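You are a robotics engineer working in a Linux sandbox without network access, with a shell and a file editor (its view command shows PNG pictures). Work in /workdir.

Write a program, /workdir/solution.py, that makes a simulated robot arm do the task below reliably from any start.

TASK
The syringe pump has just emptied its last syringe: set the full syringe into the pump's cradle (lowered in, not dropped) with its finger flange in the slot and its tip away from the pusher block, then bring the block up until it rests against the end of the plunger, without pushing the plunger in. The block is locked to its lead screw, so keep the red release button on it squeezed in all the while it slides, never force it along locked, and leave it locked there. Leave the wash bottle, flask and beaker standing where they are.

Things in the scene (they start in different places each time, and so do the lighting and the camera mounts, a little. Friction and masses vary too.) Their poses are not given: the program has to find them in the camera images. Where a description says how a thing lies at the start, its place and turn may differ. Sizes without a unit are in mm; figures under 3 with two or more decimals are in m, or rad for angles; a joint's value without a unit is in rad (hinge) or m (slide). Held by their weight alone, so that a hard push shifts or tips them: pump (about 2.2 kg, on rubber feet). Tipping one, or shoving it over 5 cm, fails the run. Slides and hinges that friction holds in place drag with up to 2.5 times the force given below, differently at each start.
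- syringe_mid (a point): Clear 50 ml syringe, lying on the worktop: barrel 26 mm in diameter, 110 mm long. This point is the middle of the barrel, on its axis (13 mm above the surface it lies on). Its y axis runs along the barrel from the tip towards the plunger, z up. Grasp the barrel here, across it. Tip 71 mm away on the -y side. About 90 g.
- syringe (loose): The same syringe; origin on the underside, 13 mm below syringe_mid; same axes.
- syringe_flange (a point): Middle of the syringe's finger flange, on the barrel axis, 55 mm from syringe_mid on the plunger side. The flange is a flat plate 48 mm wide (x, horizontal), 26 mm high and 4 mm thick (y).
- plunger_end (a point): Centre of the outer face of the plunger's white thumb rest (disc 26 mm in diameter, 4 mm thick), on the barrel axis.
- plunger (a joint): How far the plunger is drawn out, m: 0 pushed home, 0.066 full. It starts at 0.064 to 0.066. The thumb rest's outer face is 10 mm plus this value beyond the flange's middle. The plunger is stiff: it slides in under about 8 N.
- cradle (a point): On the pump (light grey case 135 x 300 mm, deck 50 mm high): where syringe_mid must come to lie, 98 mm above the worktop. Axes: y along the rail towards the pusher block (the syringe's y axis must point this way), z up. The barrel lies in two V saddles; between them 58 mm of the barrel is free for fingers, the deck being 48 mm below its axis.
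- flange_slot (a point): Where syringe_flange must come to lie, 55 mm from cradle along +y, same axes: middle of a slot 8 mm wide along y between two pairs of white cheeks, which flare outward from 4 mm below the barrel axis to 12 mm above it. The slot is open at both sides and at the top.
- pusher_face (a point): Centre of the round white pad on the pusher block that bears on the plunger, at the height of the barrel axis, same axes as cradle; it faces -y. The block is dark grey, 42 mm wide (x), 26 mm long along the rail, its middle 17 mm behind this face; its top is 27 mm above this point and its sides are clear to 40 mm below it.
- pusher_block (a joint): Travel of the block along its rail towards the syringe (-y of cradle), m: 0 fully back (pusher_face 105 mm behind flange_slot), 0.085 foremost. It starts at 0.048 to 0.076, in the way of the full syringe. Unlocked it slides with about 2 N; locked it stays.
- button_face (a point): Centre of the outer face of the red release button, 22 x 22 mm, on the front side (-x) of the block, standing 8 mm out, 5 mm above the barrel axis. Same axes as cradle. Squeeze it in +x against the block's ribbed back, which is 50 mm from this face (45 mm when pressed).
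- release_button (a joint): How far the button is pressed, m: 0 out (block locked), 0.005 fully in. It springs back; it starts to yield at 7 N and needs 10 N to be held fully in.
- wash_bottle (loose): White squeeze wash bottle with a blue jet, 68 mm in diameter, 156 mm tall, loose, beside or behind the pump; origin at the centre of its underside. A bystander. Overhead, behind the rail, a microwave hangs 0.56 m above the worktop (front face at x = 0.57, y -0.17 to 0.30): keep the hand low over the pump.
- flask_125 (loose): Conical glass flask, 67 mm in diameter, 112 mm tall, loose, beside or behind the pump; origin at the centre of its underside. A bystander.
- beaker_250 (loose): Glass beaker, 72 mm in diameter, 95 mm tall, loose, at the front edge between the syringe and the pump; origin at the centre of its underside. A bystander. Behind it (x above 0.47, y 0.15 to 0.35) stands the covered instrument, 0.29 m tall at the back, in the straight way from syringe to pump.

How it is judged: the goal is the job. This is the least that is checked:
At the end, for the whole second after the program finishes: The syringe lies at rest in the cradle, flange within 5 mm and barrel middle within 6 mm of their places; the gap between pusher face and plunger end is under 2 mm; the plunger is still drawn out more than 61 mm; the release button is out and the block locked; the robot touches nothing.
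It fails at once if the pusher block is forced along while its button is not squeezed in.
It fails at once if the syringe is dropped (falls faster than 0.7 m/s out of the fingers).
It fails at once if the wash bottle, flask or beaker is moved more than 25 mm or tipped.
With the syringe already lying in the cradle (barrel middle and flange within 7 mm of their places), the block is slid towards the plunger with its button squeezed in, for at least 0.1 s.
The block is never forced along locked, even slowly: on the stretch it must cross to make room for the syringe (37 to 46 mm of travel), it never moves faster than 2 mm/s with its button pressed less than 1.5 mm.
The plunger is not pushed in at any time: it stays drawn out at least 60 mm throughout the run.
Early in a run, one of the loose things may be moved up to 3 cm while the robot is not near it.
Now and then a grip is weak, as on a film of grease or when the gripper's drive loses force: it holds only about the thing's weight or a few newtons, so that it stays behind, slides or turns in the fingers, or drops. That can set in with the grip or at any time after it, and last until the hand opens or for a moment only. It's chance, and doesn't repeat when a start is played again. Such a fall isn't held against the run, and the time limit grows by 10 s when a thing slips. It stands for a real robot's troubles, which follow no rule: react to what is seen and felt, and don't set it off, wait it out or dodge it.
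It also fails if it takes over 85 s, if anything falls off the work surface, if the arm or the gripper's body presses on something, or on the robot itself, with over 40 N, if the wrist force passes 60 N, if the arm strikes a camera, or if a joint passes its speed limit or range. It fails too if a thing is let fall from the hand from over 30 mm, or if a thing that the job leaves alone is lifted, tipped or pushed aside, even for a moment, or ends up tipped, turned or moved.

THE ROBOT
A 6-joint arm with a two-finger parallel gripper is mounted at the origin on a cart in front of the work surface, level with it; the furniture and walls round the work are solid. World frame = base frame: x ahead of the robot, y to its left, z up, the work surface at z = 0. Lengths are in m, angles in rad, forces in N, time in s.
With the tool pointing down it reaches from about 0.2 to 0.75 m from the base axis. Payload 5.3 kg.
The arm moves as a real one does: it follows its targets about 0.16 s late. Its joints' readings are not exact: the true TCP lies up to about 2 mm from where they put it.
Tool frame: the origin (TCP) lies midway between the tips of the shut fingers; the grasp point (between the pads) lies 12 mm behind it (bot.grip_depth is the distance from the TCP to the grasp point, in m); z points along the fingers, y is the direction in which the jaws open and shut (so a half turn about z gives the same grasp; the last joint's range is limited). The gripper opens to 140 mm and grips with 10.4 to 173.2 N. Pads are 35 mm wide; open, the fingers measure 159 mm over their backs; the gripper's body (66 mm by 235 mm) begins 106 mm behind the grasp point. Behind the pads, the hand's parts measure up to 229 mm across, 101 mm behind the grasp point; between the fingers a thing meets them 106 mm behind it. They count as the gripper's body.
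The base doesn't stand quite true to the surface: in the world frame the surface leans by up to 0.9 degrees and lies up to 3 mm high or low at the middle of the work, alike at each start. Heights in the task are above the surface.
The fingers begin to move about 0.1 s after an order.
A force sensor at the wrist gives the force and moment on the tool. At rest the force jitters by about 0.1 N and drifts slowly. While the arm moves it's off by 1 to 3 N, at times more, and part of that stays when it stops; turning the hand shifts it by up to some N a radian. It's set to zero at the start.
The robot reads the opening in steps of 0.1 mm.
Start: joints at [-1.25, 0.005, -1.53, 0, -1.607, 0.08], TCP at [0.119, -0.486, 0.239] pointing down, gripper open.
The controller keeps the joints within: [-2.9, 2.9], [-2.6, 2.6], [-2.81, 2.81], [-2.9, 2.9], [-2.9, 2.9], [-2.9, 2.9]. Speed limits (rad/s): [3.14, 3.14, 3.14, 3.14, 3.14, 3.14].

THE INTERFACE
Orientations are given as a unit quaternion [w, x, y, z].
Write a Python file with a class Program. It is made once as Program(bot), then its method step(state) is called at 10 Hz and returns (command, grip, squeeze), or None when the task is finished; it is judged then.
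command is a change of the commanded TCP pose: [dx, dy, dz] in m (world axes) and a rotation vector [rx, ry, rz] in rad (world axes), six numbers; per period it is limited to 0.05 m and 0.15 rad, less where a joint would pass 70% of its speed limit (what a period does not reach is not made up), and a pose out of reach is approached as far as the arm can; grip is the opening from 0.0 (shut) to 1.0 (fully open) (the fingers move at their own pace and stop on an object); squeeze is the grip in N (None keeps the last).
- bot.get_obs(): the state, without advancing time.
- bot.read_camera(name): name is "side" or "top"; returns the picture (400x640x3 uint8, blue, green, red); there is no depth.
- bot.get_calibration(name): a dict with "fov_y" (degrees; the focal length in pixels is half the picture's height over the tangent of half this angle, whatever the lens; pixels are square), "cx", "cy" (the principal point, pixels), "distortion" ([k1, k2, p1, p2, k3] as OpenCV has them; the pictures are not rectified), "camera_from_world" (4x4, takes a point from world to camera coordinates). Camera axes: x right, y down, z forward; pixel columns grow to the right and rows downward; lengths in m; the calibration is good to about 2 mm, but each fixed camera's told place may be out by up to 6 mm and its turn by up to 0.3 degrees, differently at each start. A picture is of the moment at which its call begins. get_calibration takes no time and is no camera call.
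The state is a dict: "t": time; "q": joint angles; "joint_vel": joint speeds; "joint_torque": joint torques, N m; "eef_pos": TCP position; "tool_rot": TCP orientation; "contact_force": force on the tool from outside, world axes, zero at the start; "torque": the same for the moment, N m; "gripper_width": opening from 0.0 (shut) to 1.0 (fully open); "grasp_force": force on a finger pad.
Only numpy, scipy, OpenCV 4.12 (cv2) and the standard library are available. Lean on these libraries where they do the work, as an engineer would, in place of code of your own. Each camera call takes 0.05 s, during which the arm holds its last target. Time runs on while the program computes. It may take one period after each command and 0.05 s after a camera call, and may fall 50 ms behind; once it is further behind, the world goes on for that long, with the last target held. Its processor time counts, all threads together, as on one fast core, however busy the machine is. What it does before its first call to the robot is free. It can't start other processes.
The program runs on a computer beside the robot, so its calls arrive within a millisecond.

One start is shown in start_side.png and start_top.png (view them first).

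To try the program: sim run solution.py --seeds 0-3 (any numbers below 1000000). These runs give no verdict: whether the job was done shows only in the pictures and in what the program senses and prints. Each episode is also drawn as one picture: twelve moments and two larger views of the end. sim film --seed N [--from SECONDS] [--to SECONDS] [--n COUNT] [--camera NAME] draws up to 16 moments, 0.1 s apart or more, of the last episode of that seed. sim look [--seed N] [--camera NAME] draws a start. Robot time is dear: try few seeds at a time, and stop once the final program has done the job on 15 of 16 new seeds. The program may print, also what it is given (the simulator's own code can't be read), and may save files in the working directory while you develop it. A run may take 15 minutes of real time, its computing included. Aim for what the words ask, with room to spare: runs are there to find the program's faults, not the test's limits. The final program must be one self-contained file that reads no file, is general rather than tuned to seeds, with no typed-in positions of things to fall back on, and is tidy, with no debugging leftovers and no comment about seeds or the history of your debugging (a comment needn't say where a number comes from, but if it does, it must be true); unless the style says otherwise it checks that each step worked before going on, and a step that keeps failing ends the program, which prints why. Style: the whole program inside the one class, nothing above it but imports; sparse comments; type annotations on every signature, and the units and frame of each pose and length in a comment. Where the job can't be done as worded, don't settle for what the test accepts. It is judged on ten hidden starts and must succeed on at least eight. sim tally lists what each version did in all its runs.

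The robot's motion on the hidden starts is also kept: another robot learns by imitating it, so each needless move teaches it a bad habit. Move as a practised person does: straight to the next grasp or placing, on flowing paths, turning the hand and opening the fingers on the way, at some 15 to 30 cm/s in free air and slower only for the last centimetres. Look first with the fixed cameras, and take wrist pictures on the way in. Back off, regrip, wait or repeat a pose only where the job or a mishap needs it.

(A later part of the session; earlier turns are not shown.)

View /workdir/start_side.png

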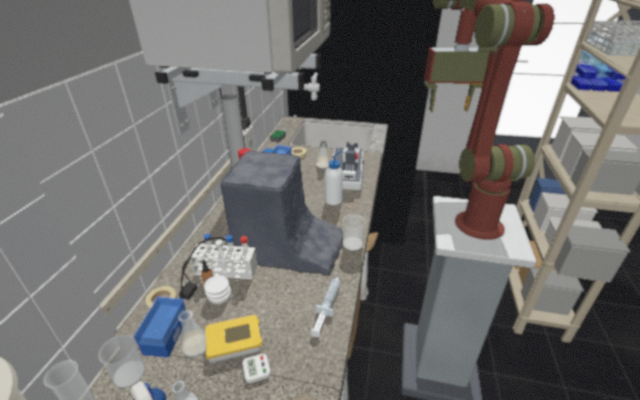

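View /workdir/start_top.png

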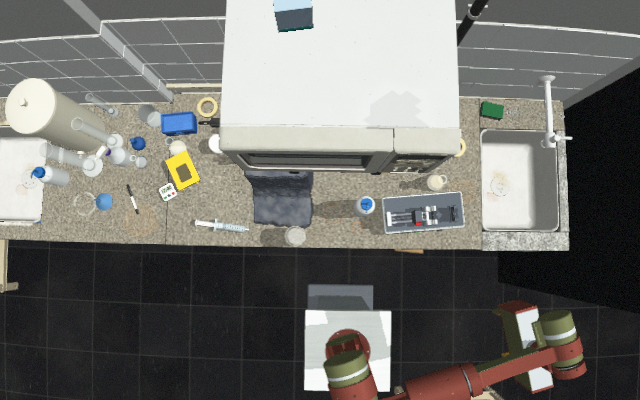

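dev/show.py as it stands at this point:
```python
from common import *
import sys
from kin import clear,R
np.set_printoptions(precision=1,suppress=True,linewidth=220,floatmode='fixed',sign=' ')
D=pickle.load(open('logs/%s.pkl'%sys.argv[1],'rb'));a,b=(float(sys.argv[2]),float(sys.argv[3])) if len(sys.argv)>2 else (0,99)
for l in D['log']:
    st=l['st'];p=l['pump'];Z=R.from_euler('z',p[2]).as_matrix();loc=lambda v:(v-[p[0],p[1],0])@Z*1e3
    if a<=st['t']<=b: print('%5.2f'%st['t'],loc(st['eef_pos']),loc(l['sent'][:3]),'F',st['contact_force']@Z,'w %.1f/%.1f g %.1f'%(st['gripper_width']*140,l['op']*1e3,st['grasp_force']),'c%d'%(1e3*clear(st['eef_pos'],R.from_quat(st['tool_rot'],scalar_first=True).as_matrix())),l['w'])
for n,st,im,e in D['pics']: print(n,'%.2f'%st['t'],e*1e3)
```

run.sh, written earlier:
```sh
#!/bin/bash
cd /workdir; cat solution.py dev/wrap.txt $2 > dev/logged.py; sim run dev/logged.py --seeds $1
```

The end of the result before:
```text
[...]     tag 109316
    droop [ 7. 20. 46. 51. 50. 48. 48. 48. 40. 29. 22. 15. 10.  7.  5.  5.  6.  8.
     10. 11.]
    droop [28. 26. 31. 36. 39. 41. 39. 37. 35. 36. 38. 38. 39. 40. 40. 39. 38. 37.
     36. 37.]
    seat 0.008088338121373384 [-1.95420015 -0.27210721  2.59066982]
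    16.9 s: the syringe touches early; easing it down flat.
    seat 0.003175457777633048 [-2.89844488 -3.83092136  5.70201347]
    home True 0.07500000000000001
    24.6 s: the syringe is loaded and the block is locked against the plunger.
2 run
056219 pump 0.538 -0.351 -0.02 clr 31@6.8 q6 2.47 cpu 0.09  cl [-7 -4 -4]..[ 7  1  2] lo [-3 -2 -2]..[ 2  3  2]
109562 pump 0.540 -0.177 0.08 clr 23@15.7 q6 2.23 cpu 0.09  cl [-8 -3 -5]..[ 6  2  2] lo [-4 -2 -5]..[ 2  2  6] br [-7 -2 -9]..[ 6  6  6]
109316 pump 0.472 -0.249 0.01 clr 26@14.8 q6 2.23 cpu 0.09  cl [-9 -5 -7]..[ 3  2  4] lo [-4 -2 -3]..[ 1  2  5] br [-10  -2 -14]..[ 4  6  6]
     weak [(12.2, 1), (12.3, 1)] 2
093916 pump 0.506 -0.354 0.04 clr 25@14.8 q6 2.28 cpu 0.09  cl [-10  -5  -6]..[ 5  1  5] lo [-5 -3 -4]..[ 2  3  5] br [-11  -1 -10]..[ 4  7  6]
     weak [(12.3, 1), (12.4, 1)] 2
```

```bash
cd /workdir; cat solution.py
```

```bash
cd /workdir/dev; python3 show.py 056219 8.5 10.4; cat show.py; cat wrap.txt; cat run.sh; cat kin.py; sim tally | tail -30
```

```text
from collections import deque
from collections.abc import Generator
from typing import Any

import cv2
import numpy as np
from scipy import ndimage, optimize, special
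from scipy.spatial.transform import Rotation


class Program:
    """Draws the pusher block back, lays the syringe in the cradle and brings the block up.

    Lengths are in m, angles in rad, forces in N, in the world frame unless said otherwise.
    A place is [x, y, yaw] of a thing. A hand pose is [x, y, z, yaw, tilt_x, tilt_y] of the TCP:
    pointing down with the jaws along x, turned by yaw, then tilted by that rotation vector.
    Methods that move are generators, yielding once per period.
    """

    # Pump frame (m): origin on the worktop under the middle of the deck, axes as the cradle's.
    DECK_Z = 0.050
    DECK_HALF = (0.061, 0.143)
    RAIL_X = -0.015
    AXIS_Z = 0.098
    CRADLE_Y = -0.0676
    BUTTON_Z = 0.103
    BLOCK_CLEAR_Y = 0.089  # middle of the block, leaving room for the syringe
    BLOCK_HOME_Y = 0.075  # middle of the block, resting on the plunger
    # Heights (m) of the hand above its seat pose: syringe in the saddles, flange on a cheek's ledge.
    SEATED, LEDGE = 0.0035, 0.0132
    # Syringe frame (m), origin at syringe_mid. Parts seen from above: half width, from y, to y.
    SYRINGE_PARTS = ((0.013, -0.055, 0.055), (0.024, 0.053, 0.057), (0.009, 0.057, 0.126),
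                     (0.013, 0.126, 0.130), (0.004, -0.071, -0.055))
    RADIUS = 0.013
    PLUNGER_END = 0.130
    GRIP_Y = 0.004  # a little towards the heavier plunger end
    # Tool frame (m).
    BACK_HALF, BACK_Z = (0.0317, 0.1105), -0.248  # white back of the hand
    WRIST_LENGTH = 0.43
    PAD_HALF, FINGER_THICKNESS = 0.0175, 0.0095
    STROKE = 0.140
    BLOCK_OPENING, SYRINGE_OPENING = 0.076, 0.038
    # World frame (m).
    WORKTOP_Z = 0.001
    SEARCH = (0.37, 0.72, -0.58, 0.74)  # x and y range of the worktop within reach
    INSTRUMENT = (0.47, 0.15, 0.35)  # front x, y range
    LANE_X, LANE_Z = 0.445, 0.225  # in front of the microwave, above the bystanders
    LANE_END_Y = 0.28
    WRIST_MAX_Y = -0.340  # keeps the wrist motor beside the microwave

    PERIOD = 0.1  # s
    LAG = 0.16  # s, of the arm behind its target
    SMEAR = 0.02  # s, allowed for motion blur
    FAST = 0.28  # m/s
    TURN_RATE = 1.2  # rad/s
    YIELD = (0.00004, 0.00004, 0.00007)  # m per N and period
    BUTTON_SQUEEZE, SYRINGE_SQUEEZE, LIGHT_SQUEEZE = 16.0, 35.0, 12.0  # N
    MATCH = 0.7  # share of the contrast that a fitted syringe must explain
    TRIES = 4

    def __init__(self, bot: Any) -> None:
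        self.bot = bot
        self.state: dict = {}
        self.sent = np.zeros(6)  # hand pose last commanded
        self.trail: deque = deque(maxlen=4)  # hand poses whose mean is commanded
        self.opening = self.STROKE  # m
        self.squeeze = self.BUTTON_SQUEEZE  # N
        self.zero = np.zeros(3)  # wrist force (N) before the present contact
        self.drags: deque = deque([5.0], maxlen=9)  # latest forces (N) that slid the block
        self.calibration: dict = {}
        self.camera_error = np.zeros(6)  # top camera's frame: rotation vector (rad), shift (m)
        self.camera_cov = np.diag([0.003] * 3 + [0.0035] * 3) ** 2
        self.pump_picture = self.syringe_picture = self.backdrop = np.zeros(0)
        self.pump = np.zeros(3)  # place
        self.block_y = 0.0  # m, pump frame
        self.picked_from = np.zeros(3)  # place of the syringe
        self.grip_flip = self.grip_lean = 0.0  # rad, of the hand against the syringe
        self.grip_shift = 0.0  # m, of the hand along the syringe's y, beyond GRIP_Y
        self.script = self._job()

    def step(self, state: dict) -> tuple[list[float], float, float] | None:
        self.state = state
        try:
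            next(self.script)
        except StopIteration:
            return None
        except RuntimeError as reason:
            print(f"Stopped at {state['t']:.1f} s: {reason}.")
            return None
        pose = np.mean(self.trail, axis=0)
        turn = self._rotation(pose) * self._rotation(self.sent).inv()
        command = [*(pose[:3] - self.sent[:3]), *turn.as_rotvec()]
        self.sent = pose
        return command, self.opening / self.STROKE, self.squeeze

    def _job(self) -> Generator[None, None, None]:
        self.calibration = {name: self.bot.get_calibration(name) for name in ("top", "side")}
        jaws = self._tool_rotation().apply([0, -1, 0])
        self.sent = np.r_[self.state["eef_pos"], np.arctan2(jaws[1], jaws[0]), 0, 0]
        self._hold(self.sent)
        self.backdrop = self.bot.read_camera("side")
        yield from self._clear_block()
        yield from self._load_syringe()
        yield from self._bring_block_up()
        self._say("the syringe is loaded and the block is locked against the plunger")

    def _say(self, news: str) -> None:
        print(f"{self.state['t']:.1f} s: {news}.")

    # ---- The block ----

    def _clear_block(self) -> Generator[None, None, None]:
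        self.opening = self.BLOCK_OPENING
        self._find_pump(self._look())
        self.block_y = self._find_block(self.pump_picture)
        yield from self._go(self._block_pose(-0.009, 0.07), self.FAST, short=0.2)
        self._find_pump(self._look())
        self.block_y = self._find_block(self.pump_picture)
        for _ in range(self.TRIES):
            if (yield from self._grip_block(1)):
                yield from self._slide_back(self.BLOCK_CLEAR_Y - self.block_y)
            yield from self._open(self.BLOCK_OPENING)
            self.syringe_picture = self._look()
            self.block_y = self._find_block(self.syringe_picture)
            if self.block_y > self.BLOCK_CLEAR_Y - 0.004:
                return
            self._say("the block is not far enough back")
        raise RuntimeError("the block will not slide back")

    def _bring_block_up(self) -> Generator[None, None, None]:
        yield from self._go(self.trail[-1] + self._up(0.06), 0.18)
        self.opening = self.BLOCK_OPENING
        for _ in range(self.TRIES):
            touched = False
            if (yield from self._grip_block(-1)):
                touched = yield from self._slide_up(self.block_y - self.BLOCK_HOME_Y)
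            yield from self._open(self.BLOCK_OPENING)
            self.block_y = self._find_block(self._look())
            print("home", touched, self.block_y)
            if self.block_y < self.BLOCK_HOME_Y - 0.006:
                raise RuntimeError("the block has met no plunger")
            if touched and self.block_y < self.BLOCK_HOME_Y + 0.005:
                yield from self._go(self.trail[-1] + self._up(0.06), 0.15)
                yield from self._wait(4)
                return
            self._say("the block is not yet against the plunger")
        raise RuntimeError("the block does not come to rest against the plunger")

    def _grip_block(self, way: int) -> Generator[None, None, bool]:
        """Squeeze the release button; returns whether it is in.

        The hand arrives moving the way (+1, -1 along the rail) that it will slide. That takes up
        the joints' friction, which would otherwise strain the block against its rail.
        """
        if self.trail[-1][2] > 0.125:
            yield from self._go(self._block_pose(-way * 0.009, 0.07), self.FAST)
            yield from self._go(self._block_pose(-way * 0.009, 0.03), 0.15)
            self._look()
            self._fit_deck()
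        yield from self._go(self._block_pose(-way * 0.009, 0), 0.12)
        yield from self._go(self._block_pose(way * 0.003, 0), 0.03)
        self.opening, self.squeeze = 0.058, self.BUTTON_SQUEEZE
        yield from self._wait(4)
        self.zero = self._force()
        for opening in (0.052, 0.050, 0.048, 0.046, 0.044, 0.040, 0.0, 0.0, 0.0, 0.0, 0.0, 0.0):
            self.opening = opening
            yield from self._follow_rail(0)
            if opening == 0 and self._button_in():
                return True
        return False

    def _slide_back(self, distance: float) -> Generator[None, None, None]:
        """Slide the gripped block back by distance (m), stopping at once if the button comes out."""
        along, start = self._pump_axes()[1], self.state["eef_pos"]
        speed = 0.0
        for _ in range(40):
            gone = (self.state["eef_pos"] - start) @ along
            drag = (self.zero - self._force()) @ along
            if gone > distance - 0.001 or drag > 12 or not self._button_in():
                break
            if gone > 0.002:
                self.drags.append(drag)
            speed = np.clip(2.2 * (distance - gone), 0.012, min(speed + 0.02, 0.06))
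            yield from self._follow_rail(speed)
        self._halt()

    def _slide_up(self, distance: float) -> Generator[None, None, bool]:
        """Slide the gripped block to the plunger, about distance (m) away; returns whether it was felt."""
        along, start = self._pump_axes()[1], self.state["eef_pos"]
        felt = 0
        for _ in range(80):
            gone = (start - self.state["eef_pos"]) @ along
            drag = (self._force() - self.zero) @ along
            felt = felt + 1 if drag > np.median(self.drags) + 2 else 0
            if felt > 1 or gone > distance + 0.008 or not self._button_in():
                break
            if felt:
                self._halt()
                yield
                continue
            if gone > 0.001:
                self.drags.append(drag)
            yield from self._follow_rail(-np.clip(1.5 * (distance - 0.004 - gone), 0.0035, 0.015))
        self._halt()
        return felt > 1 and self._button_in()

    def _follow_rail(self, speed: float) -> Generator[None, None, None]:
        """Move for a period at speed (m/s) along the rail, giving way to forces across it."""
        along = self._pump_axes()[1]
        force = self._force() - self.zero
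        yield from self._nudge(along * speed * self.PERIOD + self._give(force - along * (force @ along)))

    def _button_in(self) -> bool:
        return 0.0435 < self._width() < 0.0458 and self.state["grasp_force"] > 11

    # ---- The syringe ----

    def _load_syringe(self) -> Generator[None, None, None]:
        syringe = self._find_syringe(self.syringe_picture)
        if syringe is None:
            raise RuntimeError("the syringe is not to be seen")
        yield from self._go(self.trail[-1] + self._up(0.075), 0.22)
        yield from self._go(self._lane(self.trail[-1][1] + 0.01, self.trail[-1]), self.FAST)
        syringe = self._choose_grip(syringe)
        self.opening = self.SYRINGE_OPENING
        yield from self._go(self._lane(self.LANE_END_Y, self._syringe_pose(syringe, 0)), self.FAST, short=0.12)
        syringe = self._refind_syringe(self._look(), syringe)
        yield from self._go(self._lane(self.LANE_END_Y, self._syringe_pose(syringe, 0)), self.FAST)
        for _ in range(self.TRIES):
            if (yield from self._pick(syringe)) and (yield from self._carry()) and (yield from self._seat()):
                return
            self._say("the syringe is not in the hand; looking for it")
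            yield from self._stand_back()
            self.syringe_picture = self._look()
            self._find_pump(self.syringe_picture)
            syringe = self._find_syringe(self.syringe_picture)
            if syringe is None or (syringe[0] > self.LANE_X + 0.05 and syringe[1] < self.INSTRUMENT[2]):
                raise RuntimeError("the syringe does not lie where it can be picked up")
            syringe = self._choose_grip(syringe)
        raise RuntimeError("the syringe keeps slipping")

    def _pick(self, syringe: np.ndarray) -> Generator[None, None, bool]:
        """Grip the syringe lying at a place; returns whether it is held."""
        lie = self.WORKTOP_Z + self.RADIUS
        self.squeeze = self.SYRINGE_SQUEEZE
        yield from self._go(self._at_lane_height(self._syringe_pose(syringe, lie)), self.FAST)
        yield from self._go(self._syringe_pose(syringe, lie + 0.09), self.FAST)
        self.pump_picture = self._look()
        if self._has_moved(syringe, self.syringe_picture, self.pump_picture):
            return False
        syringe = self._fit_syringe(self.syringe_picture, syringe)[0]
        aside = self._finger_room(syringe)
        grip = self._syringe_pose(syringe, lie, aside)
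        yield from self._go(grip + self._up(0.02), 0.08 if aside else 0.18)
        yield from self._go(grip, 0.06)
        yield from self._wait(4)
        self.opening = 0.0
        yield from self._wait(3)
        if not self._holding():
            return False
        self._look()
        self.backdrop = np.maximum(self.backdrop, self.bot.read_camera("side"))
        self.picked_from = self._fit_syringe(self.syringe_picture, syringe)[0]
        self.grip_shift = (self._to_local(self.picked_from, self.state["eef_pos"])[1]
                           - self._to_local(syringe, grip[:3])[1])
        return True

    def _carry(self) -> Generator[None, None, bool]:
        """Bring the syringe over the cradle; returns whether it is still held."""
        self._find_pump(self.pump_picture)
        lifted, seat = self._at_lane_height(self.trail[-1]), self._seat_pose()
        if not (yield from self._go(lifted, self.FAST, holding=True)):
            return False
        joining = self._lane(min(lifted[1], self.LANE_END_Y), 0.75 * lifted + 0.25 * seat)
        for via in (joining, self._lane(seat[1] + 0.03, seat)):
            if not (yield from self._go(via, self.FAST, holding=True)):
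                return False
            if self._droop() > 0.5:
                self._say("the syringe has swung down in the fingers; laying it back")
                yield from self._lay_back()
                return False
        return (yield from self._go(seat + self._up(0.065), 0.2, holding=True))

    def _seat(self) -> Generator[None, None, bool]:
        """Lower the syringe into the cradle and let go; returns whether it is there."""
        yield from self._go(self._seat_pose() + self._up(0.044), 0.07)
        self._look()
        self._fit_deck()
        yield from self._go(self._seat_pose() + self._up(0.032), 0.06)
        height = yield from self._lower(press=False)
        on_cheek = self.LEDGE - 0.0015 < height < self.LEDGE + 0.006
        if self._holding() and height > self.SEATED and not on_cheek:
            self._say("the syringe touches early; easing it down flat")
            height = yield from self._lower(press=True)
        if not self._holding() or height < -self.SEATED:
            self._say("the syringe has slipped over the cradle; gripping it again")
            if not (yield from self._regrip()):
                return False
            height = self.LEDGE
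        if height > self.SEATED:
            self._say("the flange may not be in its slot; feeling for it")
            yield from self._centre_flange()
            height = yield from self._lower(press=True)
        if height > self.LEDGE - 0.002:
< truncated lines 305-566 >
...from_rotvec(error[:3]).as_matrix().T + error[3:]
        x, y = seen[..., 0] / seen[..., 2], seen[..., 1] / seen[..., 2]
        k1, k2, p1, p2, k3 = lens["distortion"]
        r2 = x * x + y * y
        scale = 1 + r2 * (k1 + r2 * (k2 + r2 * k3)) + 2 * (p1 * y + p2 * x)
        focal = 200 / np.tan(np.radians(lens["fov_y"]) / 2)
        return np.stack([x * scale + p2 * r2, y * scale + p1 * r2], axis=-1) * focal + [lens["cx"], lens["cy"]]

    def _sample(self, picture: np.ndarray, points: np.ndarray, camera: str = "top") -> np.ndarray:
        """The picture's values at a sheet of world points (rows, columns, 3; m)."""
        pixels = self._project(points, camera).astype(np.float32)
        return cv2.remap(picture, pixels, None, cv2.INTER_LINEAR, borderMode=cv2.BORDER_REPLICATE)

    @staticmethod
    def _sheet(xs: np.ndarray, ys: np.ndarray, z: float) -> np.ndarray:
        """Level grid of points (m)."""
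        return np.stack(np.broadcast_arrays(xs[:, None], ys[None, :], z), axis=-1)

    def _look(self) -> np.ndarray:
        """Take a top picture and correct the camera's pose by where it shows the back of the hand.
        A fourth channel marks what the robot covers."""
        self.state = self.bot.get_obs()
        picture = self.bot.read_camera("top").astype(np.float32)
        self.camera_cov[3:5, 3:5] += np.eye(2) * 0.0004 ** 2
        axes = self._tool_rotation().as_matrix().T
        centre = self.state["eef_pos"] + self.BACK_Z * axes[2]
        velocity = (self.sent[:3] - self.state["eef_pos"]) / self.LAG
        spans = (np.r_[-0.105:-0.04:0.003, 0.042:0.106:0.003], np.r_[-0.024:0.025:0.003])
        for normal, side, half, span in zip(axes, axes[1::-1], self.BACK_HALF, spans):
            shifts = np.zeros(0)
            for sign in (1, -1):
                edge = centre + sign * half * normal + span[:, None] * side
                shift, inner, outer = self._edges(picture, edge, sign * normal, 0.022)
                white = np.abs(inner[:, 2] - inner[:, 0]) < 0.14 * inner[:, 0]
                shifts = np.r_[shifts, sign * shift[white & (inner[:, 0] - outer[:, 0] > 35)]]
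            agree = np.abs(shifts[:, None] - shifts) < 0.0008
            if len(shifts) and agree.sum(axis=1).max() >= 12:
                shift = shifts[agree[agree.sum(axis=1).argmax()]].mean()
                doubt = np.hypot(0.0006, self.SMEAR * (velocity @ normal))
                self._correct_camera(centre, normal, side, shift, doubt)
        return np.dstack([picture, self._covered(axes)])

    def _correct_camera(self, point: np.ndarray, normal: np.ndarray, side: np.ndarray,
                        shift: float, doubt: float) -> None:
        """Kalman update: a world point (m) was seen shift +- doubt (m) along normal from where expected."""
        tiny = 1e-5
        pixel = self._project(point)
        by_move = self._project(point + tiny * np.array([normal, side])) - pixel
        by_error = [self._project(point, error=self.camera_error + e) - pixel for e in tiny * np.eye(6)]
        slope = np.linalg.solve(by_move.T, np.transpose(by_error))[0]
        variance = slope @ self.camera_cov @ slope + doubt ** 2
        if shift ** 2 < 12 * variance:
            gain = self.camera_cov @ slope / variance
            self.camera_error = self.camera_error + gain * shift
            self.camera_cov = self.camera_cov - np.outer(gain, gain) * variance

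    def _covered(self, axes: np.ndarray) -> np.ndarray:
        """Mask of the top pixels covered by the hand, the wrist, the forearm and the fingers."""
        tcp = self.state["eef_pos"]
        wrist = tcp - self.WRIST_LENGTH * axes[2]
        bearing = self.state["q"][0]
        ahead = np.array([np.cos(bearing), np.sin(bearing), 0])
        left = np.cross(ahead, axes[2])
        cube = np.indices((2, 2, 2)).reshape(3, -1).T * 2 - 1
        link = cube @ np.array([ahead, left, axes[2]]) * 0.05
        solids = (tcp + (cube * [0.037, 0.122, 0.066] - [0, 0, 0.183]) @ axes,
                  np.r_[tcp - 0.2 * axes[2] + 0.8 * link, wrist + link],
                  np.r_[wrist + link, wrist + 0.1 * left + link],
                  np.r_[wrist + link, wrist - 0.4 * ahead + [0, 0, 0.1] + link] + 0.04 * left,
                  *(tcp + (cube * [0.02, 0.01, 0.06] + [0, sign * (self._width() / 2 + 0.006), -0.06]) @ axes
                    for sign in (1, -1)))
        mask = np.zeros((400, 640), np.float32)
        for corners in solids:
            cv2.fillConvexPoly(mask, cv2.convexHull(self._project(corners).round().astype(np.int32)), 1)
        return mask

    def _edges(self, picture: np.ndarray, points: np.ndarray, normal: np.ndarray,
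               reach: float) -> tuple[np.ndarray, np.ndarray, np.ndarray]:
        """From each world point (m), the distance (m, within reach) along normal to the steepest
        fall in blue, and the colours before and after it."""
        offsets = np.arange(-reach, reach, 0.0005)
        colours = self._sample(picture, points[:, None] + offsets[:, None] * normal)
        fall = -ndimage.gaussian_filter1d(colours[..., 0], 2, axis=1, order=1)
        window = fall[:, 8:-8].argmax(axis=1)[:, None] + np.arange(17)
        rows = np.arange(len(points))
        fall = fall[rows[:, None], window]
        weight = np.clip(fall - 0.4 * fall[:, 8:9], 1e-6, None)
        return (np.average(offsets[window], weights=weight, axis=1),
                colours[rows, window[:, 0]], colours[rows, window[:, -1]])

    # ---- Finding things ----

    def _search_grid(self, pitch: float, z: float) -> np.ndarray:
        """World points (m) over the worktop, pitch (m) apart at height z (m)."""
        x0, x1, y0, y1 = self.SEARCH
        return self._sheet(np.arange(x0, x1, pitch), np.arange(y0, y1, pitch), z)

    @staticmethod
    def _best_match(view: np.ndarray, templates: dict, grid: np.ndarray) -> np.ndarray:
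        """Place at which one of the templates, keyed by yaw, fits a view of the grid best."""
        best, place = -np.inf, np.zeros(3)
        for yaw, template in templates.items():
            scores = cv2.filter2D(view, -1, template.astype(np.float32), borderType=cv2.BORDER_CONSTANT)
            _, score, _, (column, row) = cv2.minMaxLoc(scores)
            if score > best:
                best, place = score, np.r_[grid[row, column, :2], yaw]
        return place

    def _find_pump(self, picture: np.ndarray) -> None:
        """Find the pump by the bright rim round its deck."""
        self.pump_picture = picture
        if self.pump.any() and self._fit_deck():
            return
        grid = self._search_grid(0.004, self.DECK_Z)
        grey = self._sample(picture, grid)[..., :3].mean(axis=2)
        span = np.arange(-44, 45) * 0.004
        templates = {}
        for yaw in np.radians(np.arange(-30, 31, 2.5)):
            local = self._to_local(np.array([0, 0, yaw]), self._sheet(span, span, 0))
            outside = (np.abs(local[..., :2]) - self.DECK_HALF).max(axis=2) - 0.004
            templates[yaw] = np.exp(-(outside / 0.004) ** 2)
        self.pump = self._best_match(np.clip(grey - cv2.medianBlur(grey, 5), 0, 40), templates, grid)
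        if not self._fit_deck():
            raise RuntimeError("the pump is not to be seen")

    def _fit_deck(self) -> bool:
        """Refine the pump's place on the edges of its deck, in the last clear picture of it."""
        place, dark = self.pump, -self.pump_picture
        for _ in range(2):
            rows, shifts = [], []
            for nx, ny in ((1, 0), (-1, 0), (0, 1), (0, -1)):
                half, length = self.DECK_HALF if nx else self.DECK_HALF[::-1]
                span = np.arange(0.008 - length, length - 0.007, 0.004)
                edge = [nx * half, ny * half, self.WORKTOP_Z + self.DECK_Z] + span[:, None] * [-ny, nx, 0]
                normal = self._to_world(np.array([0, 0, place[2]]), np.array([nx, ny, 0]))
                shifts.extend(self._edges(dark, self._to_world(place, edge), normal, 0.011)[0])
                rows.extend([nx, ny, -s, abs(nx), abs(ny)] for s in span)
            fit = optimize.least_squares(lambda p, a, b: a @ p - b, np.zeros(5), loss="cauchy", f_scale=0.001,
                                         args=(np.array(rows), np.array(shifts)))
            place = np.r_[self._to_world(place, np.r_[fit.x[:2], 0])[:2], place[2] + fit.x[2]]
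        good = np.mean(np.abs(fit.fun) < 0.002) > 0.65 and np.abs(fit.x[3:]).max() < 0.005
        if good:
            self.pump = place
        return bool(good)

    def _find_block(self, picture: np.ndarray) -> float:
        """Pump y (m) of the block's middle, by its red button."""
        ys = np.arange(0.0, 0.125, 0.0005)
        strip = self._sheet(self.RAIL_X - np.arange(0.016, 0.034, 0.001), ys, self.BUTTON_Z)
        colours = self._sample(picture, self._to_world(self.pump, strip))
        red = (colours[..., 2] - 1.3 * colours[..., 1]).max(axis=0)
        if red.max() < 25:
            raise RuntimeError("the release button is not to be seen")
        runs = ndimage.label(red > 0.4 * red.max())[0]
        return float(ys[runs == runs[ndimage.uniform_filter1d(red, 30).argmax()]].mean())

    def _blueness(self, picture: np.ndarray) -> np.ndarray:
        """Blue in excess of the worktop's tint, which cancels its speckle and shadows."""
        colours = self._sample(picture, self._search_grid(0.01, 0))
        tint = np.percentile(colours[..., 0] / (colours[..., 2] + 1), 35)
        return (picture[..., 0] - tint * picture[..., 2]).astype(np.float32)

    def _syringe_cover(self, local: np.ndarray, blur: float, stretch: float) -> np.ndarray:
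        """How much the syringe covers points (m, its own frame), its edges softened by blur (m)
        and its parts lengthened by stretch (m) for parallax."""
        half, start, end = np.transpose(self.SYRINGE_PARTS)
        x, y = np.abs(local[..., :1]), local[..., 1:2]
        along = special.expit((y - start + stretch) / blur) - special.expit((y - end - stretch) / blur)
        return (special.expit((half - x) / blur) * along).max(axis=-1)

    def _find_syringe(self, picture: np.ndarray) -> np.ndarray | None:
        """Place of the syringe on the worktop."""
        grid = self._search_grid(0.005, self.RADIUS)
        span = np.arange(-24, 25) * 0.005
        templates = {}
        for yaw in np.radians(np.arange(-90, 90, 6)):
            local = np.abs(self._to_local(np.array([0, 0, yaw]), self._sheet(span, span, 0)))
            inside = (local[..., 0] < 0.009) & (local[..., 1] < 0.097)
            around = (np.abs(local[..., 0] - 0.025) < 0.008) & (local[..., 1] < 0.097)
            templates[yaw] = inside / inside.sum() - 1.5 * around / around.sum()
        view = np.clip(self._sample(self._blueness(picture), grid), 0, 40)
        centre = self._best_match(view * (1 - self._sample(picture, grid)[..., 3]), templates, grid)
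        guesses = [np.r_[self._to_world(centre, np.array([0, y, 0]))[:2], centre[2] + turn]
                   for y, turn in ((-0.033, 0), (0.033, np.pi))]
        place, match = max((self._fit_syringe(picture, guess) for guess in guesses), key=lambda fit: fit[1])
        return place if match > self.MATCH else None

    def _refind_syringe(self, picture: np.ndarray, last: np.ndarray) -> np.ndarray:
        """Place of the syringe, which may have been moved a little from its last place."""
        place, match = self._fit_syringe(picture, last)
        if match < 0.85:
            place = self._find_syringe(picture)
        if place is None:
            return last
        self.syringe_picture = picture
        return np.r_[place[:2], np.unwrap([last[2], place[2]])[1]]

    def _fit_syringe(self, picture: np.ndarray, guess: np.ndarray) -> tuple[np.ndarray, float]:
        """Refined place of the syringe, and the share of the picture's contrast that it explains."""
        blue = self._blueness(picture)
        eye = np.linalg.inv(self.calibration["top"]["camera_from_world"])[:3, 3]
        stretch = 0.7 * self.RADIUS * abs(self._to_local(guess, eye)[1]) / eye[2]
        local = self._sheet(np.arange(-0.03, 0.031, 0.003), np.arange(-0.081, 0.145, 0.003),
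                            self.WORKTOP_Z + self.RADIUS)

        def misfit(shift: np.ndarray, points: np.ndarray, seen: np.ndarray, blur: float) -> np.ndarray:
            moved = self._to_local(shift, points)
            cover = self._syringe_cover(moved, blur, stretch)
            plunger = cover * special.expit((moved[:, 1] - 0.058) / blur)
            basis = np.c_[cover, plunger, np.ones(len(cover))]
            return basis @ np.linalg.lstsq(basis, seen)[0] - seen

        place = guess
        for blur in (0.003, 0.0013):
            world = self._to_world(place, local)
            visible = self._sample(picture, world)[..., 3] == 0
            if visible.mean() < 0.6:
                return guess, 0.0
            seen = self._sample(blue, world)[visible]
            fit = optimize.least_squares(misfit, np.zeros(3), x_scale=[0.01, 0.01, 0.1], loss="soft_l1",
                                         f_scale=8, ftol=1e-3, max_nfev=8, args=(local[visible], seen, blur))
            place = np.r_[self._to_world(place, np.r_[fit.x[:2], 0])[:2], place[2] + fit.x[2]]
        return place, float(1 - np.var(fit.fun) / np.var(seen))

    def _has_moved(self, syringe: np.ndarray, before: np.ndarray, now: np.ndarray) -> bool:
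        """Whether what is in sight of the syringe at its place differs between two pictures."""
        local = self._sheet(np.arange(-0.024, 0.025, 0.003), np.arange(-0.09, 0.15, 0.003), self.RADIUS)
        world = self._to_world(syringe, local)
        visible = self._sample(now, world)[..., 3] == 0
        if self._syringe_cover(local[visible], 0.001, 0).sum() < 40:
            return False
        seen = [self._sample(self._blueness(picture), world)[visible] for picture in (before, now)]
        return bool(np.corrcoef(seen)[0, 1] < 0.75)

    def _droop(self) -> float:
        """How far (rad) the plunger of the held syringe clearly hangs, by what is new and white
        in the side picture."""
        self.state = self.bot.get_obs()
        gain = self.bot.read_camera("side")[..., 0].astype(np.float32) - self.backdrop[..., 0]
        grip = self._syringe_pose(np.zeros(3), 0)
        syringe = self._tool_rotation() * self._rotation(grip).inv()
        rod = self._sheet(np.arange(-0.008, 0.009, 0.004), np.arange(0.05, 0.125, 0.005), 0).reshape(-1, 3)
        angles = np.radians(np.arange(-5, 91, 5))
        turns = (syringe * Rotation.from_euler("x", -angles)).as_matrix()
        points = self.state["eef_pos"] - [0, 0, grip[2]] + rod @ turns.transpose(0, 2, 1)
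        seen = np.clip(self._sample(gain, points, "side"), 0, 60).reshape(len(angles), 5, -1)
        scores = seen.mean(axis=2).max(axis=1)
        print("droop", scores.round())
        return float(angles[scores.argmax()]) if scores.max() > scores[angles < 0.2].max() + 15 else 0.0
```

```text
 8.56 [-107.8  650.1  231.4] [-107.5  692.0  205.5] F [-0.4  0.5  0.4] w 38.0/38.0 g 0.0 c74 _load_syringe/_pick/_go
 8.66 [-109.4  668.6  227.0] [-107.4  697.8  186.0] F [ 1.1  1.7  1.8] w 38.0/38.0 g 0.0 c76 _load_syringe/_pick/_go
 8.76 [-109.3  682.1  215.6] [-107.4  697.8  160.0] F [-1.2 -0.8 -1.1] w 38.0/38.0 g 0.0 c80 _load_syringe/_pick/_go
 8.86 [-106.0  693.5  200.6] [-107.4  697.8  134.0] F [-0.8  2.0  1.2] w 38.0/38.0 g 0.0 c85 _load_syringe/_pick/_go
 8.96 [-105.8  697.7  178.1] [-107.5  697.7  112.6] F [ 0.8 -0.4  0.4] w 38.0/38.0 g 0.0 c87 _load_syringe/_pick/_go
 9.11 [-106.1  698.8  146.5] [-107.8  697.7   95.7] F [ 0.4 -0.6  0.8] w 38.0/38.0 g 0.0 c88 _load_syringe/_pick/_go
 9.21 [-105.8  699.3  128.6] [-108.2  697.7   83.3] F [-0.2  0.3  1.1] w 38.0/38.0 g 0.0 c88 _load_syringe/_pick/_go
 9.31 [-106.0  699.4  111.2] [-108.7  697.7   75.6] F [ 0.5 -1.0  0.2] w 38.0/38.0 g 0.0 c89 _load_syringe/_pick/_go
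 9.41 [-106.5  699.4   96.5] [-109.3  697.7   67.8] F [-0.1  0.1 -1.1] w 38.0/38.0 g 0.0 c91 _load_syringe/_pick/_go
 9.51 [-107.1  698.5   84.4] [-109.8  697.7   60.0] F [-0.3 -0.7 -0.3] w 38.0/38.0 g 0.0 c94 _load_syringe/_pick/_go
 9.61 [-108.1  698.1   74.5] [-110.3  697.6   52.2] F [-0.0  0.3 -0.8] w 38.0/38.0 g 0.0 c97 _load_syringe/_pick/_go
 9.71 [-109.0  697.9   65.5] [-110.9  697.6   44.4] F [-0.5  0.0  0.0] w 38.0/38.0 g 0.0 c100 _load_syringe/_pick/_go
 9.81 [-109.8  697.7   57.0] [-111.4  697.6   36.7] F [ 0.4 -0.5 -0.6] w 38.0/38.0 g 0.0 c104 _load_syringe/_pick/_go
 9.91 [-110.5  697.6   48.9] [-111.8  697.6   29.6] F [-0.7 -0.0  0.5] w 38.0/38.0 g 0.0 c108 _load_syringe/_pick/_go
10.01 [-111.1  697.5   41.0] [-112.1  697.6   23.2] F [ 0.2 -0.4 -0.2] w 38.0/38.0 g 0.0 c112 _load_syringe/_pick/_go
10.11 [-110.5  697.7   38.9] [-112.1  697.6   23.2] F [-19.8 -10.8  70.6] w 37.9/38.0 g 35.5 c114 
side 0.00 [ 0.0  0.0  0.0  0.0  0.0  0.0]
top 0.05 [ 0.0  0.0  0.0  0.0  0.0  0.0]
top 1.00 [ 0.0  0.0 -0.0  0.0 -0.0  0.0]
top 2.05 [ 0.2  0.1  0.3  0.1 -0.0  0.0]
top 5.30 [ 1.4  1.1  3.3  1.1  0.1  1.0]
top 7.71 [ 1.4  1.1  3.3  1.1  0.1  1.0]
top 8.96 [ 1.3  1.1  2.0  1.6  1.9  2.7]
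from common import *
import sys
from kin import clear,R
np.set_printoptions(precision=1,suppress=True,linewidth=220,floatmode='fixed',sign=' ')
D=pickle.load(open('logs/%s.pkl'%sys.argv[1],'rb'));a,b=(float(sys.argv[2]),float(sys.argv[3])) if len(sys.argv)>2 else (0,99)
for l in D['log']:
    st=l['st'];p=l['pump'];Z=R.from_euler('z',p[2]).as_matrix();loc=lambda v:(v-[p[0],p[1],0])@Z*1e3
    if a<=st['t']<=b: print('%5.2f'%st['t'],loc(st['eef_pos']),loc(l['sent'][:3]),'F',st['contact_force']@Z,'w %.1f/%.1f g %.1f'%(st['gripper_width']*140,l['op']*1e3,st['grasp_force']),'c%d'%(1e3*clear(st['eef_pos'],R.from_quat(st['tool_rot'],scalar_first=True).as_matrix())),l['w'])
for n,st,im,e in D['pics']: print(n,'%.2f'%st['t'],e*1e3)


import pickle as _pk, time as _tm
_Base = Program
class Program(_Base):
    def __init__(s, bot):
        s.log = []; s.pics = []; s.name = None
        outer = s
        class B:
            grip_depth = bot.grip_depth
            def get_obs(b): return bot.get_obs()
            def get_calibration(b, n): return bot.get_calibration(n)
            def read_camera(b, n):
                im = bot.read_camera(n); outer.pics.append((n, outer.state, im, outer.camera_error.copy())); return im
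        super().__init__(B())
    def _where(s):
        g = s.script; n = []
        while g is not None and getattr(g, 'gi_frame', None) is not None:
            n.append(g.gi_code.co_name); g = g.gi_yieldfrom
        return '/'.join(n[1:])
    def _save(s):
        if s.name is None:
            s.name = '%06d' % (abs(s.calibration['top']['camera_from_world'][0][3]) * 1e6); print('tag', s.name)
        _pk.dump(dict(log=s.log, pics=s.pics, cal={c: s.bot.get_calibration(c) for c in ('top', 'side')}, pump=s.pump), open('/workdir/dev/logs/%s.pkl' % s.name, 'wb'))
    def step(s, st):
        t = _tm.process_time(); r = super().step(st)
        s.log.append(dict(st=st, sent=s.sent.copy(), op=s.opening, w=s._where(), pump=s.pump.copy(), cpu=_tm.process_time() - t))
        if r is None or len(s.log) % 10 == 0: s._save()
        return r
#!/bin/bash
cd /workdir; cat solution.py dev/wrap.txt $2 > dev/logged.py; sim run dev/logged.py --seeds $1
import numpy as np
from scipy.spatial.transform import Rotation as R
def ori(yaw,lean,roll):
    return R.from_euler('ZYX',[yaw,-roll,lean]).as_matrix()@np.array([[0,-1,0],[-1,0,0],[0,0,-1.]])
def clear(p,M):
    z=M[:,2];W=p-.43*z;r=np.sqrt(W[0]**2+W[1]**2-.04**2);q1=np.arctan2(W[1],W[0])+np.arctan2(.04,r);h=W[2]-.253
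    D=np.hypot(r,h);a=np.arctan2(h,r)-np.arccos(min(1,(D*D+.4966**2-.3975**2)/(2*D*.4966)))
    f=np.array([np.cos(a)*np.cos(q1),np.cos(a)*np.sin(q1),np.sin(a)]);l=np.cross(f,z);l/=np.linalg.norm(l);u=np.cross(l,f)
    t=np.linspace(0,6.28,24);ring=.041*(np.outer(np.cos(t),f)+np.outer(np.sin(t),u))
    P=np.vstack([W+s*l+ring for s in np.linspace(-.03,.137,12)])
    def box(lo,hi): 
        e=np.maximum(lo-P,P-hi);return (np.linalg.norm(np.maximum(e,0),axis=1)+np.minimum(e.max(1),0)).min()
    return min(box(np.array([.57,-.17,.56]),np.array([1,.3,1])),box(np.array([.585,-.08,.5]),np.array([1,-.02,1])))
if __name__=='__main__':
  np.set_printoptions(linewidth=200)
  for pump in [(.554,-.163,.13),(.575,-.217,.157),(.54,-.174,.08),(.564,-.25,.161),(.542,-.349,-.03),(.51,-.2,0),(.5,-.28,.1),(.56,-.22,0)]:
    c,s=np.cos(pump[2]),np.sin(pump[2]);w=lambda y,z:np.array([pump[0]-.016*c-y*s,pump[1]-.016*s+y*c,z])
    print(pump,'rows roll 0,3,6,9,12; block lean -20,-10,0,10,20,30 | cradle lean 0,5,10,15')
    for roll in (0,3,6,9,12):
      f=lambda ys,lean:int(1000*min(clear(w(y,z),ori(pump[2],np.radians(lean),np.radians(roll))) for y in ys for z in(.09,.14)))
      print('  ',np.array([f((.03,.06,.092),l) for l in(-20,-10,0,10,20,30)]),np.array([f((-.07,),l) for l in(0,5,10,15)]))
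def fk(q):
    Rz=lambda a:R.from_euler('z',a).as_matrix();Ry=lambda a:R.from_euler('y',a).as_matrix()
    A=Rz(q[0]);B=A@Ry(q[1]);C=B@Ry(-q[2]);Dm=C@Rz(q[3]);E=Dm@Ry(-q[4]);F=E@Rz(q[5])
    return np.array([0,0,.25285])+A@[0,-.04003,0]+B@[0,0,.39754]+C@[0,0,.49664]+E@[0,0,.42969],F
version 1, dev/cap.py: 8 runs, on seeds 0-7; peak wrist force 0 N, highest fall 0 mm, largest shift of a thing to be left alone 0 mm
version 2, dev/ex1.py: 1 runs, on seeds 5; peak wrist force 14 N, highest fall 0 mm, largest shift of a thing to be left alone 0 mm
version 3, dev/logged.py: 1 runs, on seeds 1; peak wrist force 35 N, highest fall 0 mm, largest shift of a thing to be left alone 0 mm
version 4, dev/logged.py: 3 runs, on seeds 1-3; peak wrist force 16 N, highest fall 1 mm, largest shift of a thing to be left alone 0 mm
version 5, dev/logged.py: 6 runs, on seeds 0-5; peak wrist force 43 N, highest fall 0 mm, largest shift of a thing to be left alone 0 mm
version 6, dev/logged.py: 2 runs, on seeds 2,5; peak wrist force 12 N, highest fall 0 mm, largest shift of a thing to be left alone 0 mm
version 7, dev/logged.py: 8 runs, on seeds 0-7; peak wrist force 20 N, highest fall 0 mm, largest shift of a thing to be left alone 0 mm
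version 8, dev/logged.py: 12 runs, on seeds 21-32; peak wrist force 65 N, highest fall 8 mm, largest shift of a thing to be left alone 0 mm
version 9, dev/logged.py: 2 runs, on seeds 23-24; peak wrist force 61 N, highest fall 0 mm, largest shift of a thing to be left alone 0 mm
version 10, dev/logged.py: 2 runs, on seeds 32-33; peak wrist force 13 N, highest fall 0 mm, largest shift of a thing to be left alone 0 mm
The program as it stands hasn't run.
```

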